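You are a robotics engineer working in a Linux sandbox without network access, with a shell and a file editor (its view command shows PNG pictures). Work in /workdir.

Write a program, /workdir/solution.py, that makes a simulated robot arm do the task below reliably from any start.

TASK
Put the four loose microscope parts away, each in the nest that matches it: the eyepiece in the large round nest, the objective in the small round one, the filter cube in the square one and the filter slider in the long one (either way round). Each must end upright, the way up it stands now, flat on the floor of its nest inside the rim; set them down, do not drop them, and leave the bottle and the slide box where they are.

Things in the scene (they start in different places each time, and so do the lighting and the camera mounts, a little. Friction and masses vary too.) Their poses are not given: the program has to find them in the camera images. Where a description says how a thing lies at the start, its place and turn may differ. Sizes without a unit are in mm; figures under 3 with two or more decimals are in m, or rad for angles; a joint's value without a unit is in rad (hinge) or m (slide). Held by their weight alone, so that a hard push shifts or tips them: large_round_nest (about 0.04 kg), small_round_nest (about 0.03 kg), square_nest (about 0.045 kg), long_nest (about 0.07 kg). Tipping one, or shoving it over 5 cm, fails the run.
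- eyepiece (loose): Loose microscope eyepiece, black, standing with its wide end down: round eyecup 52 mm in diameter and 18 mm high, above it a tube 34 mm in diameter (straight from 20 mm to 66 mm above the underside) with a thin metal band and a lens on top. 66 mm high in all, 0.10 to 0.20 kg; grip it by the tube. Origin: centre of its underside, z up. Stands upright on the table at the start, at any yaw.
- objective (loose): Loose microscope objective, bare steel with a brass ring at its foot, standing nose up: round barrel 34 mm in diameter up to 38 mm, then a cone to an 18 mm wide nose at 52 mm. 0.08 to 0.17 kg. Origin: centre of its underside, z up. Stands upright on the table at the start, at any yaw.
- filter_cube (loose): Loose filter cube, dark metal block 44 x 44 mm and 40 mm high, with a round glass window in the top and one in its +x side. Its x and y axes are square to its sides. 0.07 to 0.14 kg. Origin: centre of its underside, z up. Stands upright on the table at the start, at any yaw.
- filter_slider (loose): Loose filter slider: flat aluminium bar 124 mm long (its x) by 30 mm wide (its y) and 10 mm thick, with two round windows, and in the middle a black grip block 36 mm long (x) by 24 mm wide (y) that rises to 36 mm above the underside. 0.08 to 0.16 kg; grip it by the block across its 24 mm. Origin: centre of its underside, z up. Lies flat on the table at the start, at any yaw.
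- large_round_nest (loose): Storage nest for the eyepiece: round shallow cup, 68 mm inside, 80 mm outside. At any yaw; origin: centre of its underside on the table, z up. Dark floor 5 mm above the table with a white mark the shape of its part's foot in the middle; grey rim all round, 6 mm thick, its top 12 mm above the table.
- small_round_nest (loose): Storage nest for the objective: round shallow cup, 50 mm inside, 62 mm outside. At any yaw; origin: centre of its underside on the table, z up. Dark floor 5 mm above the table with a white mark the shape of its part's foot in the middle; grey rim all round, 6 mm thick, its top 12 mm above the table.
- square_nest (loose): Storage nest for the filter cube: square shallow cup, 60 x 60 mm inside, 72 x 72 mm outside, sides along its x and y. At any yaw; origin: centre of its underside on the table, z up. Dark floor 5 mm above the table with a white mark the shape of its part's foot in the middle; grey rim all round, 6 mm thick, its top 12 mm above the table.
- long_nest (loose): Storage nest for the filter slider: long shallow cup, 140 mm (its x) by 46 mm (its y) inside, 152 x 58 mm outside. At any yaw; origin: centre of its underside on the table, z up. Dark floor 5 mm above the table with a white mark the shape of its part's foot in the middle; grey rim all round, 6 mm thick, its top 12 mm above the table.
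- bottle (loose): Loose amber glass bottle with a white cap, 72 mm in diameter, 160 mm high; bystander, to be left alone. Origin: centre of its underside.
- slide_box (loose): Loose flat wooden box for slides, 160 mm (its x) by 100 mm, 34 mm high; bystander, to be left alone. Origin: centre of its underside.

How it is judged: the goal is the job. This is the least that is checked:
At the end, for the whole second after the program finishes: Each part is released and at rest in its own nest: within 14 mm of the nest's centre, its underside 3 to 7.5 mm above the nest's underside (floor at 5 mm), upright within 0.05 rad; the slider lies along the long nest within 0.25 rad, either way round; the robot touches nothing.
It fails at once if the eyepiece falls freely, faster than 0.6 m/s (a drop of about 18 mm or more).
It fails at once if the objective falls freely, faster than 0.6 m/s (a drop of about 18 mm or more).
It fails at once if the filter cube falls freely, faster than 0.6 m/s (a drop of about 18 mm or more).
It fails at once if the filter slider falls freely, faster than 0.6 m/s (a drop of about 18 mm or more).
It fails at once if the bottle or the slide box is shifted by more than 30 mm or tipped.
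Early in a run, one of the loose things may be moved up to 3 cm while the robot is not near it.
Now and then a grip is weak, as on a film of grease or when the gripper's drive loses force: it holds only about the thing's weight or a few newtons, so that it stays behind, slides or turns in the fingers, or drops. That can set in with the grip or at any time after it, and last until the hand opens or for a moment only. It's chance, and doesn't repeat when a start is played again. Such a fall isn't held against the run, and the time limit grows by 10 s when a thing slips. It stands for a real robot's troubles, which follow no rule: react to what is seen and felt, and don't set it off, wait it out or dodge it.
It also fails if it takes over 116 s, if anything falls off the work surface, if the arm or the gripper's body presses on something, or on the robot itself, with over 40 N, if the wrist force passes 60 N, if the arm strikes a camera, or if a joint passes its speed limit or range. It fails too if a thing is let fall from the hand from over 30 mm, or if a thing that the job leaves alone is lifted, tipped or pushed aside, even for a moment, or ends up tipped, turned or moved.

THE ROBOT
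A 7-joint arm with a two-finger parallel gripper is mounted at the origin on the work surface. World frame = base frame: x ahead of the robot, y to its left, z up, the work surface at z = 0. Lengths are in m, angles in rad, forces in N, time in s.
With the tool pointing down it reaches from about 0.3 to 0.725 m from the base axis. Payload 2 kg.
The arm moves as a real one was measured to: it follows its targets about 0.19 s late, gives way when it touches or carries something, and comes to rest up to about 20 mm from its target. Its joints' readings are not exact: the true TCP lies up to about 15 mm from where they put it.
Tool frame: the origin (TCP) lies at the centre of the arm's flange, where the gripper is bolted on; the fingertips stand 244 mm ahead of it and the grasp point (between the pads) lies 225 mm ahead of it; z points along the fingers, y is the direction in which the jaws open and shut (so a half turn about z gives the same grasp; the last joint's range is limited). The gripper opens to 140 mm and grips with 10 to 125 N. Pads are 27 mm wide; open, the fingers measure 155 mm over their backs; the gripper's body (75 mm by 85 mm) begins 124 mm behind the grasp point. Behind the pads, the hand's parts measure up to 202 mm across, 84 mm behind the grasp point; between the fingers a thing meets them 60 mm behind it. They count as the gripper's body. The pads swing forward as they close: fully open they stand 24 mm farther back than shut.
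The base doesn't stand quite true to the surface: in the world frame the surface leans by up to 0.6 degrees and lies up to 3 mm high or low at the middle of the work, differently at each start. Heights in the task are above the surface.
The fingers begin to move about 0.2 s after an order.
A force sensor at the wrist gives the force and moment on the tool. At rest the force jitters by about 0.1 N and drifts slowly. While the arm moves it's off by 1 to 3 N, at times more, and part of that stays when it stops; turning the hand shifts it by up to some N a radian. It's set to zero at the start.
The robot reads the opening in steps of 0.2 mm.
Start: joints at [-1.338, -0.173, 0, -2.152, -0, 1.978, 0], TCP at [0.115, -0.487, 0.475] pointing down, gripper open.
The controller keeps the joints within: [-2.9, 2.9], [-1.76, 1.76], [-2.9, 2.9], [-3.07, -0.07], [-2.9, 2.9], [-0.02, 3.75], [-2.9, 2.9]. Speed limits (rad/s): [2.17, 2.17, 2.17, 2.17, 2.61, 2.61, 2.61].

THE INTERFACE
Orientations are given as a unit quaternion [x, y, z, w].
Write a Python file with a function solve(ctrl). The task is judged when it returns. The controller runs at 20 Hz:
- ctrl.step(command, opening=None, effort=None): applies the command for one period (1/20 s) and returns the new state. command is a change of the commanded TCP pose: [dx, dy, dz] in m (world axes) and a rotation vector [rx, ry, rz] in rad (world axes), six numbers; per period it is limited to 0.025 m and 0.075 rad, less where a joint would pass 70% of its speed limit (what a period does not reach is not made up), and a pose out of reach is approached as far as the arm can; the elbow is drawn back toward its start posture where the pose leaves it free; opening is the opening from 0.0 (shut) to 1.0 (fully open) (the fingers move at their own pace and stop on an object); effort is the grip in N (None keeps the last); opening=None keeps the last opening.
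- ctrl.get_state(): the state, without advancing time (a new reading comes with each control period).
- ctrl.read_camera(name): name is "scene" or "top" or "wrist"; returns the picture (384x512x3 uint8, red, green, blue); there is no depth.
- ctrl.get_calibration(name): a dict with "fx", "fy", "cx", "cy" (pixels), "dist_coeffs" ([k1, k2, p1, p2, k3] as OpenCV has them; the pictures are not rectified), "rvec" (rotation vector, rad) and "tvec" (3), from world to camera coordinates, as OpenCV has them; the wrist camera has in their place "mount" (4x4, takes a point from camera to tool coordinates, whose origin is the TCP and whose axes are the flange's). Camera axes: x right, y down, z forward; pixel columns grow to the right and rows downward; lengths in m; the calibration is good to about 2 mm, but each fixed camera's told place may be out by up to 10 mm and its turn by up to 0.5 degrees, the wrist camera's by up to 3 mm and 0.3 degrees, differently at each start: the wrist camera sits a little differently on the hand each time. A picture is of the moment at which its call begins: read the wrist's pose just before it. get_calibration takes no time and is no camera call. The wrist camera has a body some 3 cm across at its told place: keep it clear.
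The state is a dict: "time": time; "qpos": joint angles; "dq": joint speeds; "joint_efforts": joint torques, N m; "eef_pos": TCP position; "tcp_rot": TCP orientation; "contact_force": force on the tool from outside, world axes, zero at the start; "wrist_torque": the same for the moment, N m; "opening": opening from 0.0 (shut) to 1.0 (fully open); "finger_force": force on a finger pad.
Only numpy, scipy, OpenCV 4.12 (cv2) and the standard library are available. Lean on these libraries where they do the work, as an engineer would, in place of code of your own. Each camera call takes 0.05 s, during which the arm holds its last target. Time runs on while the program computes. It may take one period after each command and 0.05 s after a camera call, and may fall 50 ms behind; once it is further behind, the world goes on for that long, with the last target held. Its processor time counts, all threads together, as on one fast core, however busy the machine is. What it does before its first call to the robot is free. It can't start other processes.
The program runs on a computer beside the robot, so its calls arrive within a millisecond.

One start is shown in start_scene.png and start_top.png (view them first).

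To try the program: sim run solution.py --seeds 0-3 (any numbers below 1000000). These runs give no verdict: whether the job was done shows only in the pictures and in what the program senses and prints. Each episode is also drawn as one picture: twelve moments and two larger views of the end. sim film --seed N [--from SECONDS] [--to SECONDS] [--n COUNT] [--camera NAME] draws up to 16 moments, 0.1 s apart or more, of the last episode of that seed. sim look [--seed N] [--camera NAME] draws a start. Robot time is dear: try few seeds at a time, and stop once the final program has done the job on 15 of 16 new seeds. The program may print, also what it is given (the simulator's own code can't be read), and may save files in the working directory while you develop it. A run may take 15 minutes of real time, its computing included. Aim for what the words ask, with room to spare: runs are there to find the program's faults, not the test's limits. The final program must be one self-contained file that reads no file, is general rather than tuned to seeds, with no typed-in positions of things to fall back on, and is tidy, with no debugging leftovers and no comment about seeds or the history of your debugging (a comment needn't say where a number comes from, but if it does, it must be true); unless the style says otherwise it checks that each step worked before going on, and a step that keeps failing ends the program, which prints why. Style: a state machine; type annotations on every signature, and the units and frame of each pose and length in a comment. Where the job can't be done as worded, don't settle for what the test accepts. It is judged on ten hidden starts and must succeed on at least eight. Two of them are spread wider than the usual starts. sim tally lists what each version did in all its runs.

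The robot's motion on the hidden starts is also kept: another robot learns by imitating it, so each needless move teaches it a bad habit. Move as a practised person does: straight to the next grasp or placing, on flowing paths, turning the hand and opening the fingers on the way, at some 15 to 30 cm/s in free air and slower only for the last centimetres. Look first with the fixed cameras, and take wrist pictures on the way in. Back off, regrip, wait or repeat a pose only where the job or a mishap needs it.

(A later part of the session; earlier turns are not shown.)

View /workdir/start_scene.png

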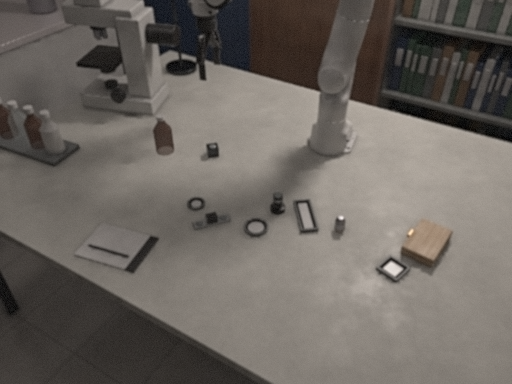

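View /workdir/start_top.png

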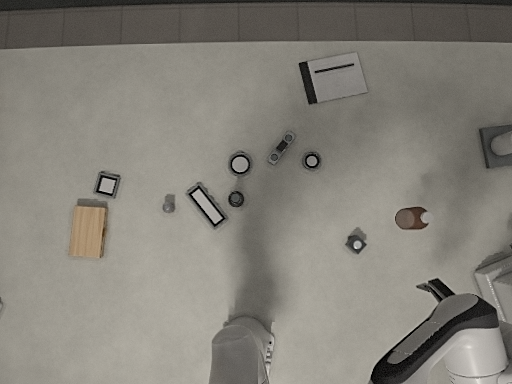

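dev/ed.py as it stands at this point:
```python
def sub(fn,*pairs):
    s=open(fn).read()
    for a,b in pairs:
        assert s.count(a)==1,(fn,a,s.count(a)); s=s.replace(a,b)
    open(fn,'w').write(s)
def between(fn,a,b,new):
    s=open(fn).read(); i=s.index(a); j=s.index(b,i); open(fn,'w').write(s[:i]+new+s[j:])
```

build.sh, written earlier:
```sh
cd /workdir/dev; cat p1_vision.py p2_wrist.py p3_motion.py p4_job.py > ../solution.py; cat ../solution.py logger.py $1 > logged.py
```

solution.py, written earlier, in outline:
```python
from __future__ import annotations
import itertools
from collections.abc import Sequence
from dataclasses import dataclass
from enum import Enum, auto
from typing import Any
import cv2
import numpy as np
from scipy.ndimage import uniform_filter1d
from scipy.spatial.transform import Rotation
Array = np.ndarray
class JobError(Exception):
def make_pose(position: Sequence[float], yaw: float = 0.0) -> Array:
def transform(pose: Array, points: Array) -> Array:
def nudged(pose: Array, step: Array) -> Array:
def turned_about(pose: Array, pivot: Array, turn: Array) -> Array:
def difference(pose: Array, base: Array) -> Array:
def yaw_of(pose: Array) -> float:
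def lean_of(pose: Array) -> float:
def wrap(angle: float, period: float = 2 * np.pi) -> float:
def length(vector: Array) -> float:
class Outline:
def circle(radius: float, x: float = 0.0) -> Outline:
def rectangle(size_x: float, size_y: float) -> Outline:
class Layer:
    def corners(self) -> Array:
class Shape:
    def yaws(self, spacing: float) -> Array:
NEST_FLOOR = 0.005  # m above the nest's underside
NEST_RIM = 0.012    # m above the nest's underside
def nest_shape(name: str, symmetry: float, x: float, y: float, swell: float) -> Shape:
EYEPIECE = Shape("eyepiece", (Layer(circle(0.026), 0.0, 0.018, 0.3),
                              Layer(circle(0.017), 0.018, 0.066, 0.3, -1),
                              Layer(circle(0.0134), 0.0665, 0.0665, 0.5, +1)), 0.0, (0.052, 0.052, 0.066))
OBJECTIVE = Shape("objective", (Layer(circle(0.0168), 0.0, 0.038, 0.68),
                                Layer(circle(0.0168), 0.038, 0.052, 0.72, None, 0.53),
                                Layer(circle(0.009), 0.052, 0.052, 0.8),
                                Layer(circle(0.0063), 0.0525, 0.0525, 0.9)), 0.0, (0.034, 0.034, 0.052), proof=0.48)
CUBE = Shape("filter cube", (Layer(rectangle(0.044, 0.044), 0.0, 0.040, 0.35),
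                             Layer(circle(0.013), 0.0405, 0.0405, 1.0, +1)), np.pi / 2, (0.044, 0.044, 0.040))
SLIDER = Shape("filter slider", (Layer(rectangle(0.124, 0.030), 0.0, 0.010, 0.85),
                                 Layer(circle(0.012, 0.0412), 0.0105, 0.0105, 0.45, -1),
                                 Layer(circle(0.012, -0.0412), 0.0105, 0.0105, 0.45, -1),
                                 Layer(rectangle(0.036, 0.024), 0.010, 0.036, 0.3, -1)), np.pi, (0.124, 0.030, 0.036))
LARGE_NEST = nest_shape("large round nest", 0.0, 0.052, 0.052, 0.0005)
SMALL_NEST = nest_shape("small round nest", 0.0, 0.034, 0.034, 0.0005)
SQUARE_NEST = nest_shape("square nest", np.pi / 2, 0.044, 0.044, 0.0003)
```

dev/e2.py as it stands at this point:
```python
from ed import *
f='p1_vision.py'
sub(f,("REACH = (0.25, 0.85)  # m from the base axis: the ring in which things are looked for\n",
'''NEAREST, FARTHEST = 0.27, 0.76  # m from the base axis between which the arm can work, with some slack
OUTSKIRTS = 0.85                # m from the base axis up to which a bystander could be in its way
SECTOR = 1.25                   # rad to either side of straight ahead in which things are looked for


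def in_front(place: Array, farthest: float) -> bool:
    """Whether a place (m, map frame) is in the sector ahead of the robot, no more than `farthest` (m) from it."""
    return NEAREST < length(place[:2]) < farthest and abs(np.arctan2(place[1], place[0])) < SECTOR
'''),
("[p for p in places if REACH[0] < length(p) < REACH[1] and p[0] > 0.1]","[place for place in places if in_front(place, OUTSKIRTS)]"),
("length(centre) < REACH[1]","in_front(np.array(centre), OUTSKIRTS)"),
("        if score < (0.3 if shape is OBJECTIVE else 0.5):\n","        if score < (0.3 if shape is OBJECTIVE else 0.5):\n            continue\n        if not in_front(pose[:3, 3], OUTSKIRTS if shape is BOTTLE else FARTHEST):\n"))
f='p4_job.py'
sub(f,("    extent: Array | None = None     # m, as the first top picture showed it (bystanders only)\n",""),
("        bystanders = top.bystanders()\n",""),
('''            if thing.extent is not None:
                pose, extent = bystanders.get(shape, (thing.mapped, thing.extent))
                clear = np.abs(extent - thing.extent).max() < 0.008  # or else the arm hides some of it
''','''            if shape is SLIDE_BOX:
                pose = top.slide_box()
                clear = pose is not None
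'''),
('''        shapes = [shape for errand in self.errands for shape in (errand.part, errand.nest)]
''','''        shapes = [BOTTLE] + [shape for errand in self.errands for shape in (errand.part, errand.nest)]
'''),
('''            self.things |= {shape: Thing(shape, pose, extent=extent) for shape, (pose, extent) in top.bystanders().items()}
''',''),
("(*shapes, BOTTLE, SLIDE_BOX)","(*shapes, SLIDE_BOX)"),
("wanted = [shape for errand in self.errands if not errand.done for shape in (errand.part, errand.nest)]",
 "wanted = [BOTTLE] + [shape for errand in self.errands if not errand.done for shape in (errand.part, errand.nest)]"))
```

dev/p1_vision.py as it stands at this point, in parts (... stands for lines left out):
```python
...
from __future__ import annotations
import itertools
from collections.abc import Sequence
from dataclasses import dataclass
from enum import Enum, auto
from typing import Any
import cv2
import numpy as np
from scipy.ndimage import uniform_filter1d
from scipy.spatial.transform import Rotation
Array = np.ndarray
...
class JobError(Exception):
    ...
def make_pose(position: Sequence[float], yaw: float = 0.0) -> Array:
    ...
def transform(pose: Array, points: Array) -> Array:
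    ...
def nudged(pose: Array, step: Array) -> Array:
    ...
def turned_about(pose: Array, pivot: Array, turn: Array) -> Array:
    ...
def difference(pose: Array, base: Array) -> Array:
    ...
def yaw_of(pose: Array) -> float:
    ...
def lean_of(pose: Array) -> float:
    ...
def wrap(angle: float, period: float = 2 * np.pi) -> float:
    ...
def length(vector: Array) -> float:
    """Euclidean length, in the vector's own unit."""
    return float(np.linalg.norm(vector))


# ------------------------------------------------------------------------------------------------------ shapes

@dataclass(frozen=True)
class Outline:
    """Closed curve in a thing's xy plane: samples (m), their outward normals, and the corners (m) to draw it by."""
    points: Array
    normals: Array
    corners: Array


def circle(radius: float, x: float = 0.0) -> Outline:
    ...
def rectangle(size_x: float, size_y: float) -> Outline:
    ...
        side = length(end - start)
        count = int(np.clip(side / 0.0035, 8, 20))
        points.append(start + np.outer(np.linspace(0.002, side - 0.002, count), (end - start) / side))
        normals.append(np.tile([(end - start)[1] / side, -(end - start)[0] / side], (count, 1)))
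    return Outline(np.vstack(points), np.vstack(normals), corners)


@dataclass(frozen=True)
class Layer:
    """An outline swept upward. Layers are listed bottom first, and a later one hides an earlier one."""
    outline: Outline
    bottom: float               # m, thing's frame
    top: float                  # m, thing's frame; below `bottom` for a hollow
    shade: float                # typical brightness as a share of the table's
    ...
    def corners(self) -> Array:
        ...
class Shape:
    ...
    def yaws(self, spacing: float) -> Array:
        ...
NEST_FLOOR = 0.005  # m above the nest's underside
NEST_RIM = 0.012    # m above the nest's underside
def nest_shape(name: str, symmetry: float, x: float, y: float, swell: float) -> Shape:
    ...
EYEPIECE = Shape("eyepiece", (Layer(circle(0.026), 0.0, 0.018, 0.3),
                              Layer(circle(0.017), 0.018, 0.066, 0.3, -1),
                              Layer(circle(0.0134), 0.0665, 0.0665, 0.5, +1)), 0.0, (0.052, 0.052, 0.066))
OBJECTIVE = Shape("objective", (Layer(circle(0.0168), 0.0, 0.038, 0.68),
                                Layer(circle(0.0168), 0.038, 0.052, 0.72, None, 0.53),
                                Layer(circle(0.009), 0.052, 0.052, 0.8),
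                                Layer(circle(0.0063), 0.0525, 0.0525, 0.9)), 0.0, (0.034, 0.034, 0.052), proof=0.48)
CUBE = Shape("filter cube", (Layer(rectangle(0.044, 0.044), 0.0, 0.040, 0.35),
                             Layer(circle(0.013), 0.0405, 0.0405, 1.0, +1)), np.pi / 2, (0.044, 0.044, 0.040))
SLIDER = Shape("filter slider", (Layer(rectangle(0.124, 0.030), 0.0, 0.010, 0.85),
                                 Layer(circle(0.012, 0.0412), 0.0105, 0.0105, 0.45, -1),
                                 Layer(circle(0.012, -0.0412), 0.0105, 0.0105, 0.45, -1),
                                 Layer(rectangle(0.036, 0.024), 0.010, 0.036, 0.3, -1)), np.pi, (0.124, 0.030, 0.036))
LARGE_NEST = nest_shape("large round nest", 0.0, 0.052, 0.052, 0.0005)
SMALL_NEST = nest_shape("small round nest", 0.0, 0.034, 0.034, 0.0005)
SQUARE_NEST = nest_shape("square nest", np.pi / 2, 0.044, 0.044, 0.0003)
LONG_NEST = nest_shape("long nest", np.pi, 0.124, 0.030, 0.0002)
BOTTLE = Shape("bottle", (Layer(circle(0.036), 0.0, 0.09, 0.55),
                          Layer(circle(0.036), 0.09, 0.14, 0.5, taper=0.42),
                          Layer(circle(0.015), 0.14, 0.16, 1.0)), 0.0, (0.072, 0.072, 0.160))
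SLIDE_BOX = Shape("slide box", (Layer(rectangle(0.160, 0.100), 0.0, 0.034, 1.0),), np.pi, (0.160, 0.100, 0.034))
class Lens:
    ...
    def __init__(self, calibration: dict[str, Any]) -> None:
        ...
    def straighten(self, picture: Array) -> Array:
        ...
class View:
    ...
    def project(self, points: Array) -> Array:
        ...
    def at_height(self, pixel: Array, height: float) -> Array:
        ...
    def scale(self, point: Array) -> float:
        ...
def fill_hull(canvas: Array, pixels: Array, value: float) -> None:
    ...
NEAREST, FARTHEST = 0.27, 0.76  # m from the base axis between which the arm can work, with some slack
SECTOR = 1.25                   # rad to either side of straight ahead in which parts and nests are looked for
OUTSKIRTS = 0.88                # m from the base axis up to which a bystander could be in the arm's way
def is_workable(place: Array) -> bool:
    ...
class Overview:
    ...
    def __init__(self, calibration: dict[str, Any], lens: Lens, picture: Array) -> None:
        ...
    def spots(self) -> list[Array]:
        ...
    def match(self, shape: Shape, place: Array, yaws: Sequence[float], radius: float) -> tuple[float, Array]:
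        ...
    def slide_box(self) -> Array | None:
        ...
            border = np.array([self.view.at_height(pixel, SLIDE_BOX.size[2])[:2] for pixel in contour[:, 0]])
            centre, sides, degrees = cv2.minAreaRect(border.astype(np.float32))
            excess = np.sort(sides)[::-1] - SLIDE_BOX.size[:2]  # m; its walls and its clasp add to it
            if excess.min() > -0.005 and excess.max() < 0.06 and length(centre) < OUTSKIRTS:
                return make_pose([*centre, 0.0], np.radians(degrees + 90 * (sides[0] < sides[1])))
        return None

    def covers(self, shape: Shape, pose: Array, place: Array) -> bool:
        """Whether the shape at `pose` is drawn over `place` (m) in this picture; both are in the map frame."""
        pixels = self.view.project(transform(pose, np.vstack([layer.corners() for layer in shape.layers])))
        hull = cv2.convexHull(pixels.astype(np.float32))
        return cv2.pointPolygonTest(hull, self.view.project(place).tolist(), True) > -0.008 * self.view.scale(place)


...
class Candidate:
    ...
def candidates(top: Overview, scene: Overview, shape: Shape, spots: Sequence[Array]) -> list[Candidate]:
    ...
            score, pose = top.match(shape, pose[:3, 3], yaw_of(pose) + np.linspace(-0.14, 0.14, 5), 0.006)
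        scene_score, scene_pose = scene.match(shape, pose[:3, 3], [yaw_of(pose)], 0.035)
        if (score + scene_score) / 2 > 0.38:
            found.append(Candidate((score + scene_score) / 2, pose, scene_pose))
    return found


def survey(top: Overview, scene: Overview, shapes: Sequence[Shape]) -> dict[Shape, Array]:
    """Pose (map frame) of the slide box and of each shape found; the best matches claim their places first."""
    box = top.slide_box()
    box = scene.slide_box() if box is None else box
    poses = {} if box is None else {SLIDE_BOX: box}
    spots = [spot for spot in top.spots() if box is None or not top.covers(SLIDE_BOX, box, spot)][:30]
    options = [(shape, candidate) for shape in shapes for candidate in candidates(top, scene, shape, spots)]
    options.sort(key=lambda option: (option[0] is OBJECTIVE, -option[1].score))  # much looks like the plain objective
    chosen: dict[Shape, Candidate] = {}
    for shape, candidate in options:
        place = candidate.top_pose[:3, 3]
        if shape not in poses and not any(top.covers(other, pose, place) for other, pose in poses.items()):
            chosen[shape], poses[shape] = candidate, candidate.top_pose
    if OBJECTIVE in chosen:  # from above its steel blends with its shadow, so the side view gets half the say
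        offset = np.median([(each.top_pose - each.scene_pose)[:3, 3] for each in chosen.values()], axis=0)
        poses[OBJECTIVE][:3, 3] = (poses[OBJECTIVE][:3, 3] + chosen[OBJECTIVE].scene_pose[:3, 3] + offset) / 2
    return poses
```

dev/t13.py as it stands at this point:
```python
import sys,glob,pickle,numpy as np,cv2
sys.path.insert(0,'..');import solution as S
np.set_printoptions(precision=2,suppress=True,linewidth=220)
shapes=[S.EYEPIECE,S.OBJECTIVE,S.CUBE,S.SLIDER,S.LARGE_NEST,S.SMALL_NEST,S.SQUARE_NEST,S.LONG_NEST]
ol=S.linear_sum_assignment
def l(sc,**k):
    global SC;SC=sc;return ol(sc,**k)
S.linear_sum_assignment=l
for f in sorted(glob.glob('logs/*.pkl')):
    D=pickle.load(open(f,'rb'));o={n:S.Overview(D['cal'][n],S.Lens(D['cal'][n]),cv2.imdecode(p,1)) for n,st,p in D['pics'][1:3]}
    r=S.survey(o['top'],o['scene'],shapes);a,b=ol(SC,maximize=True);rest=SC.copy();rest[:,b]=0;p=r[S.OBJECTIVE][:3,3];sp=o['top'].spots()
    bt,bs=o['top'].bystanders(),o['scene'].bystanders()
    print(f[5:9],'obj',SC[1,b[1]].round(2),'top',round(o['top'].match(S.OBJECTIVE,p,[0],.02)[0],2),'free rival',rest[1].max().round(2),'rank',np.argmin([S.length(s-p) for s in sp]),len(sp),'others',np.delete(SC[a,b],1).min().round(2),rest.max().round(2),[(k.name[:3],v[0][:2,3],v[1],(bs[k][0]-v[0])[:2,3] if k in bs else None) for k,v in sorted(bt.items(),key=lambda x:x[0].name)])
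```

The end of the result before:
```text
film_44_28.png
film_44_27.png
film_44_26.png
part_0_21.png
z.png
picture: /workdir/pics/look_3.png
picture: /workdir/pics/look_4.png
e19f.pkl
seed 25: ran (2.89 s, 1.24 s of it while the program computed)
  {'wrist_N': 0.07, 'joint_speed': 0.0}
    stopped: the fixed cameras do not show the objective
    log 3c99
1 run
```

```bash
cd /workdir/dev && cat > t19.py <<'E'
import sys,glob,pickle,numpy as np,cv2,time
sys.path.insert(0,'..');import solution as S
np.set_printoptions(precision=3,suppress=True,linewidth=220)
N='EYEPIECE OBJECTIVE CUBE SLIDER LARGE_NEST SMALL_NEST SQUARE_NEST LONG_NEST BOTTLE'.split()
D=pickle.load(open(f'logs/{sys.argv[1]}.pkl','rb'))
o={n:S.Overview(D['cal'][n],S.Lens(D['cal'][n]),cv2.imdecode(p,1)) for n,st,p in D['pics'][1:3]}
r=S.survey(o['top'],o['scene'],[getattr(S,n) for n in N]);print({k.name:v[:2,3] for k,v in r.items()})
row=[]
for n in('top','scene'):
    im=cv2.resize(o[n].colour[...,::-1],None,fx=2,fy=2,interpolation=cv2.INTER_CUBIC)
    for p in o[n].spots():
        cv2.circle(im,tuple((o[n].view.project(p)*2).astype(int)),20,(0,0,255))
        if S.is_workable(p): print(n,p,[round(float(o[m].match(S.OBJECTIVE,p,[0],.035)[0]),2) for m in('top','scene')],[k.name for k,q in r.items() if o['top'].covers(k,q,p)])
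    row.append(im)
cv2.imwrite('../pics/z.png',np.vstack(row))
E
python3 t19.py 3c99
```

View /workdir/pics/z.png

```text
{'slide box': array([0.305, 0.522]), 'bottle': array([ 0.371, -0.521]), 'eyepiece': array([0.651, 0.257]), 'long nest': array([0.642, 0.009]), 'small round nest': array([0.488, 0.021]), 'square nest': array([ 0.491, -0.12 ]), 'filter slider': array([0.368, 0.377]), 'large round nest': array([ 0.43 , -0.229]), 'filter cube': array([ 0.696, -0.13 ])}
top [0.653 0.051 0.   ] [0.49, 0.56] ['long nest']
top [0.488 0.021 0.   ] [0.46, 0.58] ['small round nest']
top [ 0.637 -0.035  0.   ] [0.46, 0.5] ['long nest']
top [ 0.706 -0.13   0.   ] [0.6, 0.7] ['filter cube']
top [ 0.501 -0.12   0.   ] [0.47, 0.65] ['square nest']
top [ 0.443 -0.243  0.   ] [0.39, 0.4] ['large round nest']
top [ 0.354 -0.569  0.   ] [0.62, 0.44] ['bottle']
top [ 0.396 -0.565  0.   ] [0.57, 0.46] ['bottle']
top [0.395 0.383 0.   ] [0.74, 0.76] ['filter slider']
top [0.339 0.363 0.   ] [0.74, 0.76] ['filter slider']
top [0.637 0.247 0.   ] [0.71, 0.67] ['eyepiece']
top [0.299 0.595 0.   ] [0.22, 0.72] ['slide box']
top [0.221 0.506 0.   ] [0.57, 0.27] ['slide box']
top [0.281 0.485 0.   ] [0.3, 0.33] ['slide box']
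top [0.355 0.483 0.   ] [0.48, 0.35] ['slide box']
top [ 0.251 -0.472  0.   ] [0.47, 0.27] []
scene [ 0.497 -0.116  0.   ] [0.46, 0.64] ['square nest']
scene [ 0.641 -0.03   0.   ] [0.47, 0.49] ['long nest']
scene [0.501 0.031 0.   ] [0.52, 0.54] ['small round nest']
scene [ 0.437 -0.218  0.   ] [0.42, 0.58] ['large round nest']
scene [0.659 0.057 0.   ] [0.47, 0.57] ['long nest']
scene [ 0.695 -0.14   0.   ] [0.61, 0.71] ['filter cube']
scene [ 0.233 -0.647  0.   ] [0.01, 0.45] []
scene [0.68 0.27 0.  ] [0.71, 0.68] ['eyepiece']
scene [0.363 0.379 0.   ] [0.75, 0.75] ['filter slider']
scene [0.63  0.255 0.   ] [0.71, 0.68] ['eyepiece']
scene [ 0.357 -0.573  0.   ] [0.63, 0.42] ['bottle']
scene [0.374 0.583 0.   ] [0.23, 0.61] ['slide box']
scene [0.397 0.515 0.   ] [0.45, 0.48] []
scene [0.301 0.485 0.   ] [0.31, 0.36] ['slide box']
scene [ 0.269 -0.45   0.   ] [0.48, 0.28] []
```

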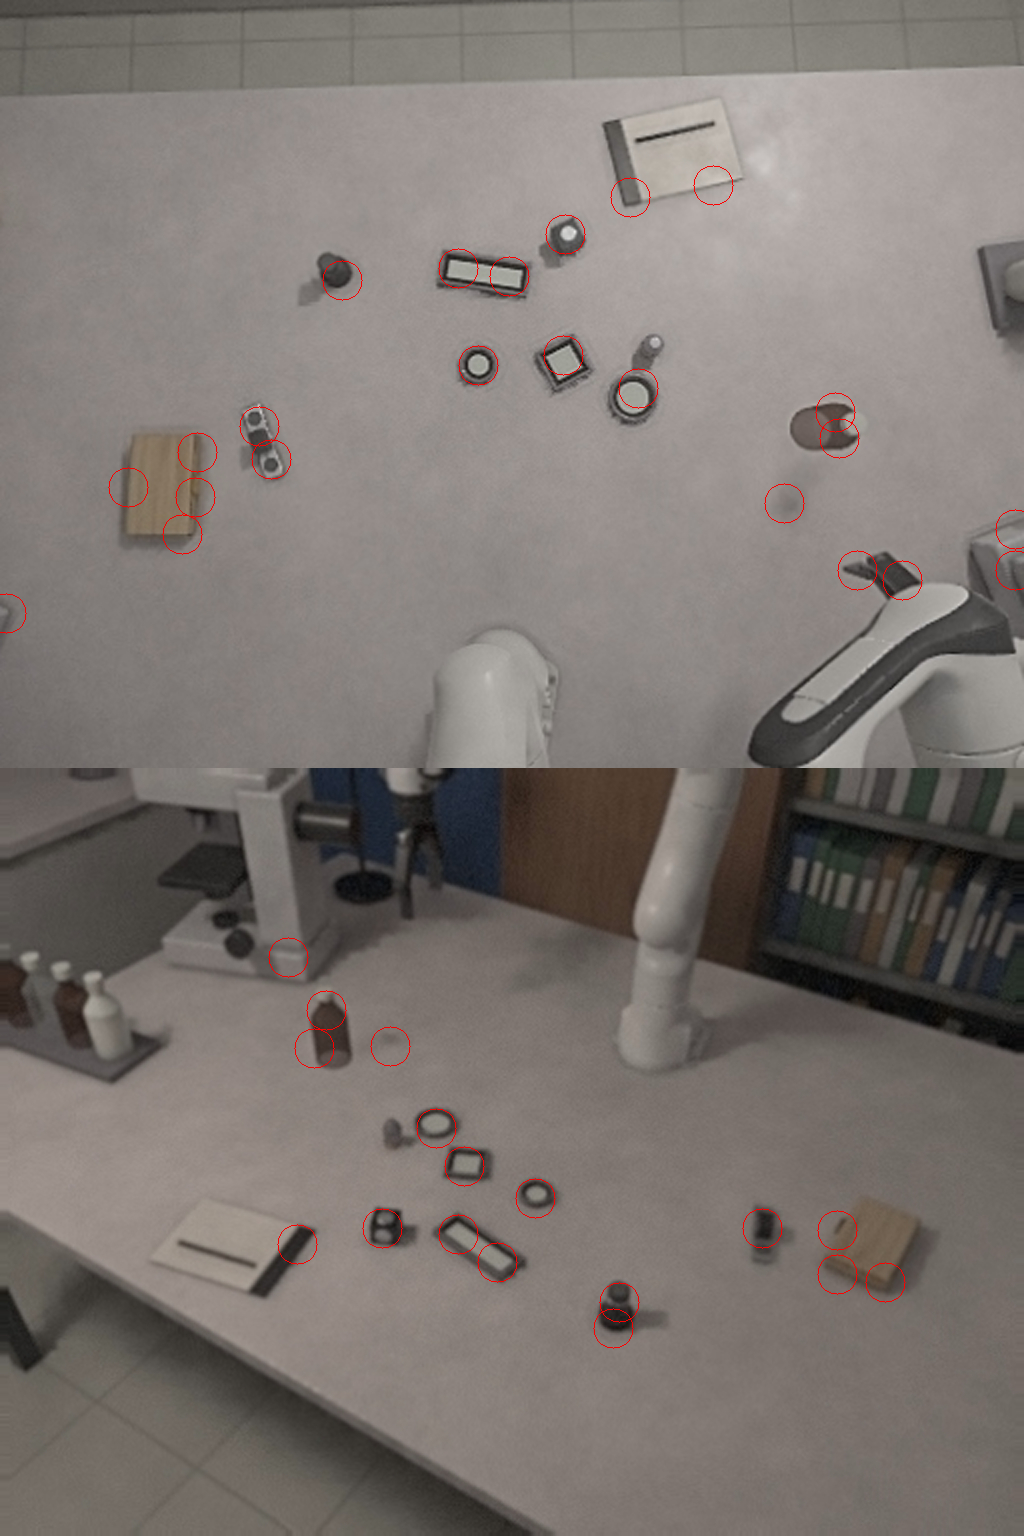

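```bash
cd /workdir/dev && cat > e5.py <<'E'
from ed import *
f='p1_vision.py'
between(f,"    def covers(self","@dataclass\nclass Candidate",'''    def silhouette(self, shape: Shape, pose: Array) -> Array:
        """Convex outline (px) of the shape at `pose` (map frame)."""
        corners = transform(pose, np.vstack([layer.corners() for layer in shape.layers]))
        return cv2.convexHull(self.view.project(corners).astype(np.float32))

    def covers(self, shape: Shape, pose: Array, place: Array) -> bool:
        """Whether the shape at `pose` shows on or right beside `place` (m) in this picture; both in the map frame."""
        inside = cv2.pointPolygonTest(self.silhouette(shape, pose), self.view.project(place).tolist(), True)
        return inside > -0.008 * self.view.scale(place)

    def erase(self, shape: Shape, pose: Array) -> None:
        """Paint the table over the shape at `pose` (map frame), so that fainter things beside it stand out."""
        outline = np.round(self.silhouette(shape, pose)).astype(np.int32)
        cv2.fillConvexPoly(self.shade, outline, 1.0)
        cv2.polylines(self.shade, [outline], True, 1.0, 4)


''')
s=open(f).read()
s=s[:s.index("def survey(")]+'''def survey(top: Overview, scene: Overview, shapes: Sequence[Shape]) -> dict[Shape, Array]:
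    """Pose (map frame) of the slide box and of each shape found; the best matches claim their places first.

    What is found is erased from the pictures. The faint objective, and whatever was missed, is sought in what is left.
    """
    box = top.slide_box()
    box = scene.slide_box() if box is None else box
    poses = {} if box is None else {SLIDE_BOX: box}
    chosen: dict[Shape, Candidate] = {}

    def is_free(place: Array) -> bool:
        return not any(top.covers(shape, pose, place) for shape, pose in poses.items())

    for wanted, cameras in (([shape for shape in shapes if shape is not OBJECTIVE], [top]), (shapes, [top, scene])):
        spots = [spot for camera in cameras for spot in camera.spots()[:30] if is_free(spot)]
        options = [(shape, candidate) for shape in wanted if shape not in poses
                   for candidate in candidates(top, scene, shape, spots)]
        for shape, candidate in sorted(options, key=lambda option: (option[0] is OBJECTIVE, -option[1].score)):
            if shape not in poses and is_free(candidate.top_pose[:3, 3]):
                chosen[shape], poses[shape] = candidate, candidate.top_pose
                top.erase(shape, candidate.top_pose)
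                scene.erase(shape, candidate.scene_pose)
    if OBJECTIVE in chosen:  # from above its steel blends with its shadow, so the side view gets half the say
        offset = np.median([(each.top_pose - each.scene_pose)[:3, 3] for each in chosen.values()], axis=0)
        poses[OBJECTIVE][:3, 3] = (poses[OBJECTIVE][:3, 3] + chosen[OBJECTIVE].scene_pose[:3, 3] + offset) / 2
    return poses

'''
open(f,'w').write(s)
E
python3 e5.py && sh build.sh && mkdir -p starts && cat > dump2.py <<'E'
import pickle,zlib,cv2,numpy as np
def solve(ctrl):
    cal={n:ctrl.get_calibration(n) for n in('top','scene')}
    pics=[None]+[(n,None,cv2.imencode('.png',ctrl.read_camera(n))[1]) for n in('scene','top')]
    h='%04x'%(zlib.crc32(np.array(cal['top']['tvec']).tobytes())&0xffff);print(h)
    pickle.dump(dict(cal=cal,pics=pics),open(f'/workdir/dev/starts/{h}.pkl','wb'))
E
cd .. && sim run dev/dump2.py --seeds 100-123 | grep -v -E "peaks|printed|drawn" | paste - - | head -30
cat > dev/t20.py <<'E'
import sys,glob,pickle,numpy as np,cv2,time
sys.path.insert(0,'..');import solution as S
np.set_printoptions(precision=2,suppress=True,linewidth=220)
N='EYEPIECE OBJECTIVE CUBE SLIDER LARGE_NEST SMALL_NEST SQUARE_NEST LONG_NEST BOTTLE'.split();sh=[getattr(S,n) for n in N];T=[]
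for f in sorted(glob.glob('starts/*.pkl'))+sorted(glob.glob('logs/*.pkl')):
    D=pickle.load(open(f,'rb'))
    o={n:S.Overview(D['cal'][n],S.Lens(D['cal'][n]),cv2.imdecode(p,1)) for n,st,p in D['pics'][1:3]}
    C={};oc=S.candidates
    def c(t,s,shape,sp): C[shape]=oc(t,s,shape,sp);return C[shape]
    S.candidates=c;t=time.process_time();r=S.survey(o['top'],o['scene'],sh);t=time.process_time()-t;S.candidates=oc
    miss=[s.name for s in sh+[S.SLIDE_BOX] if s not in r]
    true=[max(c.score for c in C[s] if S.length((c.top_pose-r[s])[:3,3])<.03) if s in r else 0 for s in sh]
    free=[max([c.score for c in C[s] if not any(o['top'].covers(k,p,c.top_pose[:3,3]) for k,p in r.items())]+[0.]) for s in sh]
    print(f[-8:-4],'t %.2f'%t,np.array(true),'rival obj %.2f rest %.2f'%(free[1],max(free[:1]+free[2:8])),miss)
    row=[]
    for s in sh+[S.SLIDE_BOX]:
        if s not in r: row.append(np.zeros((72,72,3),np.uint8));continue
        w=24 if max(s.size)<.07 else 36 if max(s.size)<.1 else 72;K=72/w;v=o['top'].view;cc=v.project(r[s][:3,3]+[0,0,s.size[2]/2])
        im=cv2.resize(cv2.getRectSubPix(o['top'].colour,(w,w),tuple(cc))[...,::-1],(72,72),interpolation=cv2.INTER_CUBIC)
        cv2.polylines(im,[((o['top'].silhouette(s,r[s])-cc+w/2)*K).astype(np.int32)],True,(0,255,0));row.append(im)
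    cv2.putText(row[0],f[-8:-4],(0,9),0,.35,(0,0,255));T.append(np.hstack(row))
if len(T)%2:T.append(T[0]*0)
h=len(T)//2;cv2.imwrite('../pics/z.png',np.hstack([np.vstack(T[:h]),np.vstack(T[h:])]))
E
cd dev; python3 t20.py
```

View /workdir/pics/z.png

```text
seed 100: ran (1.4 s)	    8dac
seed 101: ran (1.4 s)	    ec00
seed 102: ran (1.4 s)	    70f7
seed 103: ran (1.4 s)	    51b5
seed 104: ran (1.4 s)	    e089
seed 105: ran (1.4 s)	    722b
seed 106: ran (1.4 s)	    64f8
seed 107: ran (1.4 s)	    8c01
seed 108: ran (1.4 s)	    05e1
seed 109: ran (1.4 s)	    a556
seed 110: ran (1.4 s)	    e34b
seed 111: ran (1.4 s)	    d855
seed 112: ran (1.4 s)	    ebc3
seed 113: ran (1.4 s)	    fc48
seed 114: ran (1.4 s)	    3e51
seed 115: ran (1.4 s)	    03b7
seed 116: ran (1.4 s)	    d139
seed 117: ran (1.4 s)	    fddf
seed 118: ran (1.4 s)	    5f2e
seed 119: ran (1.4 s)	    483c
seed 120: ran (1.4 s)	    6746
seed 121: ran (1.4 s)	    9e1d
seed 122: ran (1.4 s)	    525b
seed 123: ran (1.4 s)	    7617
24 run	
03b7 t 0.47 [0.94 0.85 0.87 0.88 0.93 0.92 0.94 0.94 0.96] rival obj 0.40 rest 0.72 []
05e1 t 0.48 [0.94 0.87 0.91 0.92 0.93 0.94 0.94 0.94 0.96] rival obj 0.40 rest 0.00 []
3e51 t 0.47 [0.84 0.82 0.88 0.91 0.93 0.86 0.92 0.94 0.88] rival obj 0.54 rest 0.00 []
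483c t 0.46 [0.95 0.85 0.92 0.77 0.94 0.94 0.96 0.93 0.95] rival obj 0.00 rest 0.00 []
51b5 t 0.48 [0.94 0.74 0.89 0.88 0.86 0.92 0.94 0.93 0.95] rival obj 0.41 rest 0.00 []
525b t 0.41 [0.94 0.84 0.76 0.89 0.94 0.95 0.95 0.92 0.96] rival obj 0.41 rest 0.00 []
5f2e t 0.53 [0.89 0.86 0.8  0.94 0.85 0.92 0.93 0.92 0.94] rival obj 0.67 rest 0.00 []
64f8 t 0.40 [0.94 0.86 0.84 0.87 0.95 0.97 0.96 0.95 0.95] rival obj 0.58 rest 0.00 []
6746 t 0.38 [0.95 0.75 0.88 0.92 0.9  0.92 0.93 0.88 0.93] rival obj 0.00 rest 0.00 []
70f7 t 0.44 [0.93 0.85 0.91 0.85 0.92 0.94 0.93 0.94 0.95] rival obj 0.50 rest 0.00 []
722b t 0.45 [0.95 0.87 0.89 0.94 0.9  0.92 0.91 0.89 0.96] rival obj 0.00 rest 0.00 []
7617 t 0.38 [0.94 0.86 0.88 0.92 0.95 0.95 0.95 0.94 0.96] rival obj 0.43 rest 0.00 []
8c01 t 0.39 [0.95 0.88 0.87 0.91 0.91 0.94 0.93 0.89 0.94] rival obj 0.40 rest 0.00 []
8dac t 0.40 [0.92 0.78 0.87 0.86 0.93 0.94 0.92 0.92 0.94] rival obj 0.76 rest 0.00 []
9e1d t 0.43 [0.93 0.86 0.87 0.86 0.92 0.94 0.92 0.91 0.97] rival obj 0.42 rest 0.00 []
a556 t 0.43 [0.89 0.8  0.88 0.76 0.84 0.93 0.92 0.94 0.95] rival obj 0.55 rest 0.00 []
d139 t 0.40 [0.89 0.86 0.91 0.94 0.95 0.93 0.94 0.94 0.92] rival obj 0.47 rest 0.00 []
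d855 t 0.41 [0.95 0.85 0.94 0.52 0.91 0.93 0.95 0.96 0.9 ] rival obj 0.46 rest 0.00 []
e089 t 0.47 [0.95 0.79 0.73 0.93 0.92 0.94 0.93 0.81 0.91] rival obj 0.62 rest 0.00 []
e34b t 0.42 [0.94 0.83 0.91 0.89 0.92 0.93 0.93 0.93 0.96] rival obj 0.00 rest 0.00 []
ebc3 t 0.44 [0.94 0.87 0.91 0.94 0.94 0.95 0.91 0.96 0.96] rival obj 0.43 rest 0.00 []
ec00 t 0.45 [0.95 0.83 0.79 0.9  0.94 0.95 0.94 0.91 0.9 ] rival obj 0.57 rest 0.00 []
fc48 t 0.50 [0.93 0.87 0.76 0.58 0.92 0.95 0.94 0.91 0.95] rival obj 0.74 rest 0.00 []
fddf t 0.46 [0.91 0.75 0.88 0.91 0.88 0.92 0.92 0.9  0.96] rival obj 0.74 rest 0.00 []
097e t 0.42 [0.94 0.84 0.88 0.93 0.93 0.93 0.92 0.93 0.96] rival obj 0.54 rest 0.00 []
0a6f t 0.48 [0.93 0.81 0.86 0.94 0.93 0.94 0.92 0.92 0.94] rival obj 0.75 rest 0.00 []
1763 t 0.53 [0.9  0.8  0.85 0.78 0.93 0.93 0.93 0.86 0.93] rival obj 0.69 rest 0.00 []
1910 t 0.51 [0.93 0.84 0.91 0.9  0.91 0.91 0.92 0.9  0.95] rival obj 0.75 rest 0.00 []
1e85 t 0.47 [0.89 0.74 0.9  0.67 0.96 0.93 0.94 0.95 0.93] rival obj 0.58 rest 0.00 []
3c99 t 0.45 [0.93 0.86 0.8  0.9  0.85 0.93 0.91 0.93 0.95] rival obj 0.80 rest 0.00 []
4bf7 t 0.45 [0.92 0.84 0.9  0.94 0.87 0.9  0.9  0.94 0.95] rival obj 0.73 rest 0.00 []
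4e53 t 0.47 [0.93 0.86 0.87 0.89 0.93 0.94 0.94 0.95 0.94] rival obj 0.45 rest 0.00 []
5381 t 0.43 [0.91 0.76 0.91 0.93 0.93 0.95 0.95 0.92 0.95] rival obj 0.39 rest 0.00 []
53b4 t 0.45 [0.9  0.78 0.85 0.94 0.9  0.93 0.92 0.92 0.94] rival obj 0.57 rest 0.00 []
66eb t 0.48 [0.92 0.77 0.92 0.87 0.89 0.93 0.85 0.93 0.93] rival obj 0.65 rest 0.00 []
6711 t 0.45 [0.95 0.91 0.85 0.91 0.93 0.93 0.93 0.9  0.9 ] rival obj 0.43 rest 0.00 []
6b1b t 0.50 [0.92 0.8  0.82 0.92 0.94 0.94 0.92 0.93 0.96] rival obj 0.55 rest 0.00 []
6c22 t 0.48 [0.94 0.82 0.85 0.95 0.92 0.94 0.93 0.93 0.95] rival obj 0.81 rest 0.00 []
7805 t 0.49 [0.93 0.77 0.91 0.96 0.95 0.92 0.91 0.96 0.92] rival obj 0.59 rest 0.00 []
86e6 t 0.46 [0.92 0.82 0.92 0.91 0.91 0.94 0.94 0.9  0.94] rival obj 0.75 rest 0.00 []
a4ec t 0.46 [0.92 0.81 0.9  0.95 0.94 0.93 0.93 0.93 0.96] rival obj 0.77 rest 0.00 []
ac5f t 0.49 [0.96 0.73 0.89 0.88 0.93 0.94 0.86 0.92 0.93] rival obj 0.00 rest 0.00 []
d396 t 0.50 [0.94 0.78 0.84 0.94 0.93 0.95 0.95 0.94 0.94] rival obj 0.63 rest 0.00 []
d894 t 0.48 [0.94 0.81 0.94 0.9  0.91 0.91 0.94 0.92 0.94] rival obj 0.70 rest 0.00 []
e19f t 0.54 [0.91 0.79 0.92 0.93 0.9  0.91 0.91 0.93 0.91] rival obj 0.76 rest 0.00 []
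```

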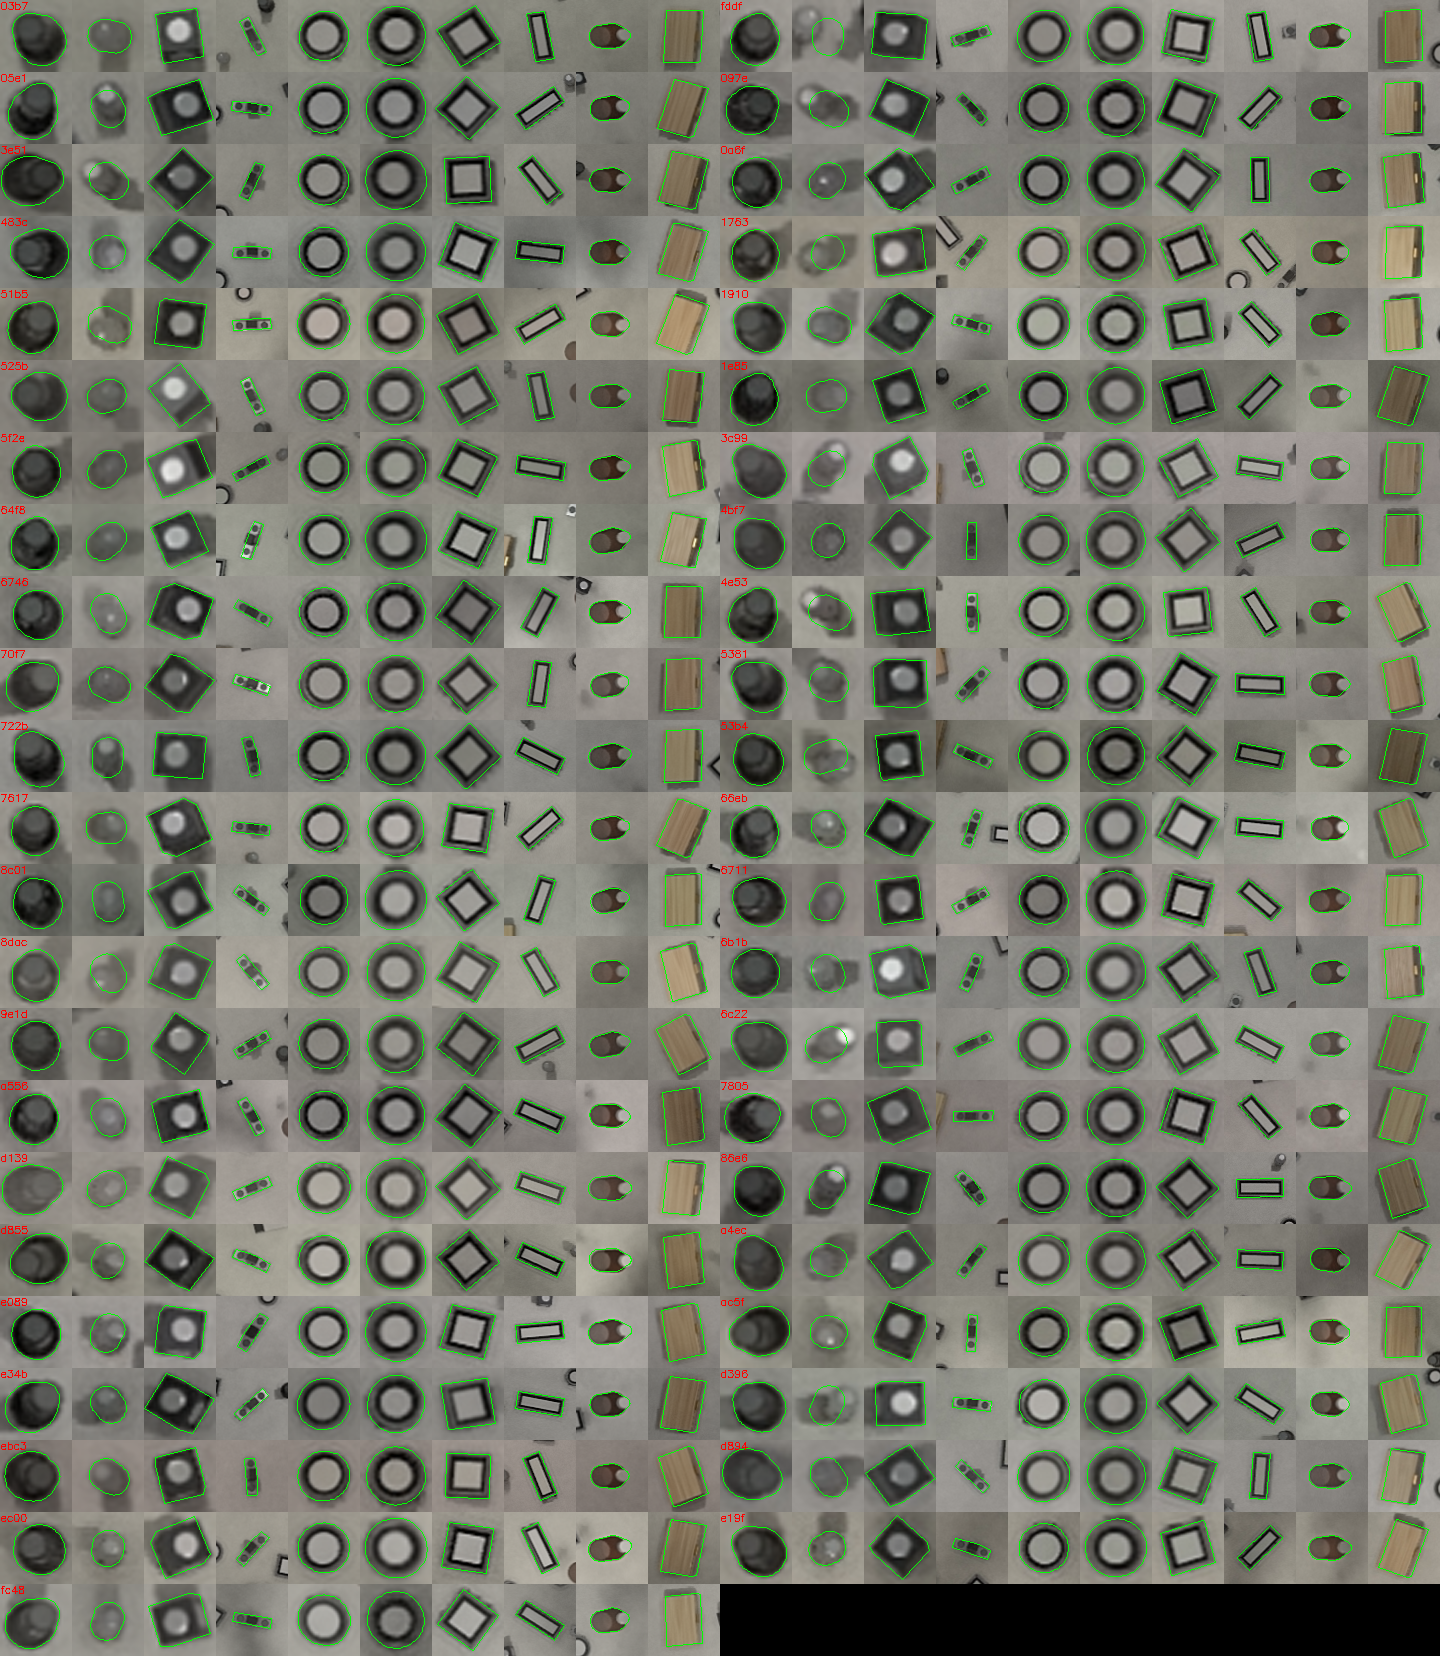

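```bash
cd /workdir/dev && cat > t21.py <<'E'
import sys,glob,pickle,numpy as np,cv2,time,copy
sys.path.insert(0,'..');import solution as S
np.set_printoptions(precision=2,suppress=True,linewidth=220)
N='EYEPIECE OBJECTIVE CUBE SLIDER LARGE_NEST SMALL_NEST SQUARE_NEST LONG_NEST BOTTLE'.split();sh=[getattr(S,n) for n in N];T=[]
for f in sorted(glob.glob('starts/*.pkl'))+sorted(glob.glob('logs/*.pkl')):
    D=pickle.load(open(f,'rb'))
    o,u=[{n:S.Overview(D['cal'][n],S.Lens(D['cal'][n]),cv2.imdecode(p,1)) for n,st,p in D['pics'][1:3]} for _ in(0,1)]
    C={};oc=S.candidates
    def c(t,s,shape,sp): C[shape]=oc(t,s,shape,sp);return C[shape]
    S.candidates=c;r=S.survey(o['top'],o['scene'],sh);S.candidates=oc
    best={s:max(C[s],key=lambda c:c.score*(S.length((c.top_pose-r[s])[:3,3])<.03)) for s in sh}
    offs=np.array([(c.top_pose-c.scene_pose)[:3,3] for s,c in best.items()]);off=np.median(offs,0)
    def feat(c):
        p=c.top_pose[:3,3];q=c.scene_pose[:3,3]
        gap=min(-cv2.pointPolygonTest(o['top'].silhouette(k,pp),o['top'].view.project(p).tolist(),True)/o['top'].view.scale(p) for k,pp in r.items() if k is not S.OBJECTIVE)
        return np.array([c.score,u['top'].match(S.OBJECTIVE,p,[0],.006)[0],u['scene'].match(S.OBJECTIVE,p-off,[0],.015)[0],S.length(p-q-off)*1e3,gap*1e3])
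    riv=[feat(c) for c in C[S.OBJECTIVE] if not any(o['top'].covers(k,p,c.top_pose[:3,3]) for k,p in r.items())]
    oth=[(s.name[-6:],round(float(u['top'].match(s,c.top_pose[:3,3],[S.yaw_of(c.top_pose)],.003)[0]),2),round(float(c.score),2)) for s in sh if s is not S.OBJECTIVE and s is not S.BOTTLE for c in C[s] if not any(o['top'].covers(k,p,c.top_pose[:3,3]) for k,p in r.items() if k is not S.OBJECTIVE)]
    tops=min((round(float(u['top'].match(s,c.top_pose[:3,3],[S.yaw_of(c.top_pose)],.003)[0]),2),s.name[-6:]) for s,c in best.items() if s is not S.OBJECTIVE)
    print(f[-8:-4],feat(best[S.OBJECTIVE]),max(riv,key=lambda x:x[1]+x[2]) if riv else None,tops,oth)
E
python3 t21.py
```

```text
03b7 [ 0.85  0.76  0.93  1.16 81.4 ] [ 0.4   0.26  0.54 23.23 19.52] (0.78, 'r cube') [('epiece', 0.68, 0.72)]
05e1 [ 0.87  0.78  0.94  9.47 47.3 ] [ 0.39  0.37  0.61 80.4  11.88] (0.86, 'slider') []
3e51 [ 0.82  0.82  0.83  8.44 99.7 ] [ 0.54  0.37  0.67 44.67 21.52] (0.83, 'r cube') [('epiece', 0.57, 0.52), ('slider', 0.62, 0.57)]
483c [ 0.85  0.76  0.94  1.63 53.78] None (0.93, 'slider') []
51b5 [ 0.74  0.67  0.73  4.76 63.96] [  0.41   0.55   0.27  19.03 114.29] (0.87, 'slider') []
525b [ 0.84  0.74  0.77  3.37 77.45] [ 0.41  0.16  0.58 53.08 22.56] (0.57, 'r cube') []
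5f2e [ 0.86  0.8   0.91  0.87 42.97] [ 0.51  0.56  0.58 11.69 15.37] (0.71, 'r cube') []
64f8 [  0.86   0.82   0.89   3.93 152.18] [ 0.45  0.58  0.59 22.58 10.27] (0.78, 'slider') [('epiece', 0.52, 0.52), ('slider', 0.53, 0.57)]
6746 [  0.75   0.81   0.68   9.76 153.  ] None (0.9, 'd nest') []
70f7 [  0.85   0.83   0.86   2.55 108.09] [ 0.5   0.17  0.32 34.41 36.78] (0.75, 'slider') [('epiece', 0.53, 0.5)]
722b [ 0.87  0.78  0.93  4.26 57.54] None (0.84, 'r cube') [('epiece', 0.63, 0.46)]
7617 [ 0.86  0.78  0.94  2.33 83.46] [ 0.43  0.09  0.55 79.18 24.67] (0.86, 'r cube') [('slider', 0.56, 0.52)]
8c01 [ 0.88  0.82  0.55  5.67 45.83] [ 0.4   0.48  0.7  15.7  12.09] (0.89, 'r cube') []
8dac [  0.78   0.72   0.83   7.61 189.73] [ 0.49  0.31  0.34 12.8  17.59] (0.82, 'slider') []
9e1d [ 0.86  0.76  0.94  0.2  54.98] [ 0.38  0.31  0.73 86.06 16.74] (0.81, 'r cube') []
a556 [  0.8    0.74   0.85   4.23 140.65] [ 0.46  0.32  0.66 19.2  16.69] (0.87, 'slider') []
d139 [ 0.86  0.81  0.89  2.28 70.82] [ 0.47  0.39  0.36 23.97 12.46] (0.83, 'epiece') []
d855 [ 0.85  0.81  0.89  5.14 47.41] [ 0.45  0.49  0.02 27.63 62.5 ] (0.92, 'd nest') []
e089 [ 0.79  0.72  0.58  2.36 52.93] [ 0.62  0.23  0.52 12.59 15.38] (0.87, 'r cube') []
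e34b [ 0.83  0.78  0.88  1.78 54.65] None (0.85, 'slider') [('epiece', 0.58, 0.55)]
ebc3 [ 0.87  0.79  0.93  4.74 78.54] [ 0.43  0.24  0.41 61.1  28.95] (0.88, 'r cube') [('epiece', 0.53, 0.49), ('slider', 0.66, 0.59)]
ec00 [  0.83   0.78   0.88   3.76 107.77] [ 0.57  0.09  0.58 10.94 16.66] (0.9, 'r cube') []
fc48 [ 0.87  0.83  0.91  1.74 95.36] [ 0.73  0.51  0.45 18.74 24.06] (0.85, 'r cube') []
fddf [ 0.75  0.01  0.69 26.99 41.4 ] [ 0.73  0.77  0.67 21.67 82.22] (0.89, 'slider') []
097e [ 0.84  0.8   0.87  3.47 73.49] [ 0.4   0.51  0.53 33.49 19.01] (0.84, 'r cube') [('epiece', 0.56, 0.56)]
0a6f [ 0.81  0.71  0.9   2.4  90.3 ] [ 0.56  0.54  0.53 14.34 11.8 ] (0.84, 'r cube') [('slider', 0.54, 0.6)]
1763 [ 0.8   0.67  0.8  13.36 80.69] [ 0.51  0.58  0.58 16.28 14.3 ] (0.75, 'slider') []
1910 [  0.84   0.81   0.87   2.34 111.97] [ 0.74  0.18  0.34 17.05 18.83] (0.89, 'slider') [('epiece', 0.56, 0.63), ('slider', 0.61, 0.74)]
1e85 [  0.74   0.57   0.9    3.39 172.02] [ 0.58  0.53  0.36 11.43 64.72] (0.89, 'slider') []
3c99 [ 0.86  0.77  0.88  7.18 32.93] [ 0.64  0.6   0.62 18.14 17.22] (0.8, 'r cube') []
4bf7 [ 0.84  0.81  0.81  2.56 86.49] [ 0.72  0.05  0.54 17.41 20.24] (0.89, 'd nest') []
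4e53 [  0.86   0.79   0.92   5.88 110.04] [ 0.45  0.19  0.55 24.12 24.81] (0.83, 'slider') [('epiece', 0.63, 0.61), ('slider', 0.7, 0.66)]
5381 [ 0.76  0.69  0.64  6.99 65.07] [ 0.39  0.34  0.58 68.41 16.54] (0.87, 'r cube') []
53b4 [  0.78   0.7    0.87   7.13 141.23] [ 0.57  0.11  0.51 22.54 21.35] (0.9, 'r cube') [('slider', 0.59, 0.72)]
66eb [ 0.77  0.68  0.86  1.95 87.32] [ 0.65  0.16  0.57  8.3  22.64] (0.9, 'e nest') []
6711 [ 0.91  0.89  0.93  3.11 77.61] [ 0.43  0.15  0.66 21.59 24.2 ] (0.88, 'slider') []
6b1b [  0.8    0.73   0.86   5.63 107.71] [ 0.55  0.28  0.37 23.21 19.24] (0.74, 'r cube') []
6c22 [  0.82   0.76   0.87   4.64 191.07] [ 0.47  0.53  0.28 42.01 45.65] (0.8, 'r cube') []
7805 [  0.77   0.7    0.84   1.05 109.64] [ 0.59  0.37  0.2  18.66 15.4 ] (0.92, 'r cube') []
86e6 [ 0.82  0.79  0.84  7.19 49.93] [ 0.52  0.3   0.54 44.2  18.69] (0.9, 'slider') [('epiece', 0.63, 0.48)]
a4ec [  0.81   0.75   0.87   7.21 137.12] [ 0.51  0.53  0.14 11.25 14.14] (0.86, 'r cube') [('epiece', 0.52, 0.54)]
ac5f [  0.73   0.66   0.8    5.23 163.54] None (0.89, 'e nest') []
d396 [  0.78   0.75   0.8    5.9  137.06] [ 0.58  0.57  0.58 17.36 16.6 ] (0.82, 'r cube') [('slider', 0.59, 0.63)]
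d894 [  0.81   0.77   0.84   0.88 134.98] [ 0.41  0.27  0.16 31.92 15.72] (0.88, 'slider') [('epiece', 0.57, 0.59), ('slider', 0.56, 0.58)]
e19f [  0.79   0.69   0.87   0.73 137.61] [ 0.76  0.53  0.59 11.47 23.85] (0.9, 'e nest') [('slider', 0.54, 0.63)]
```

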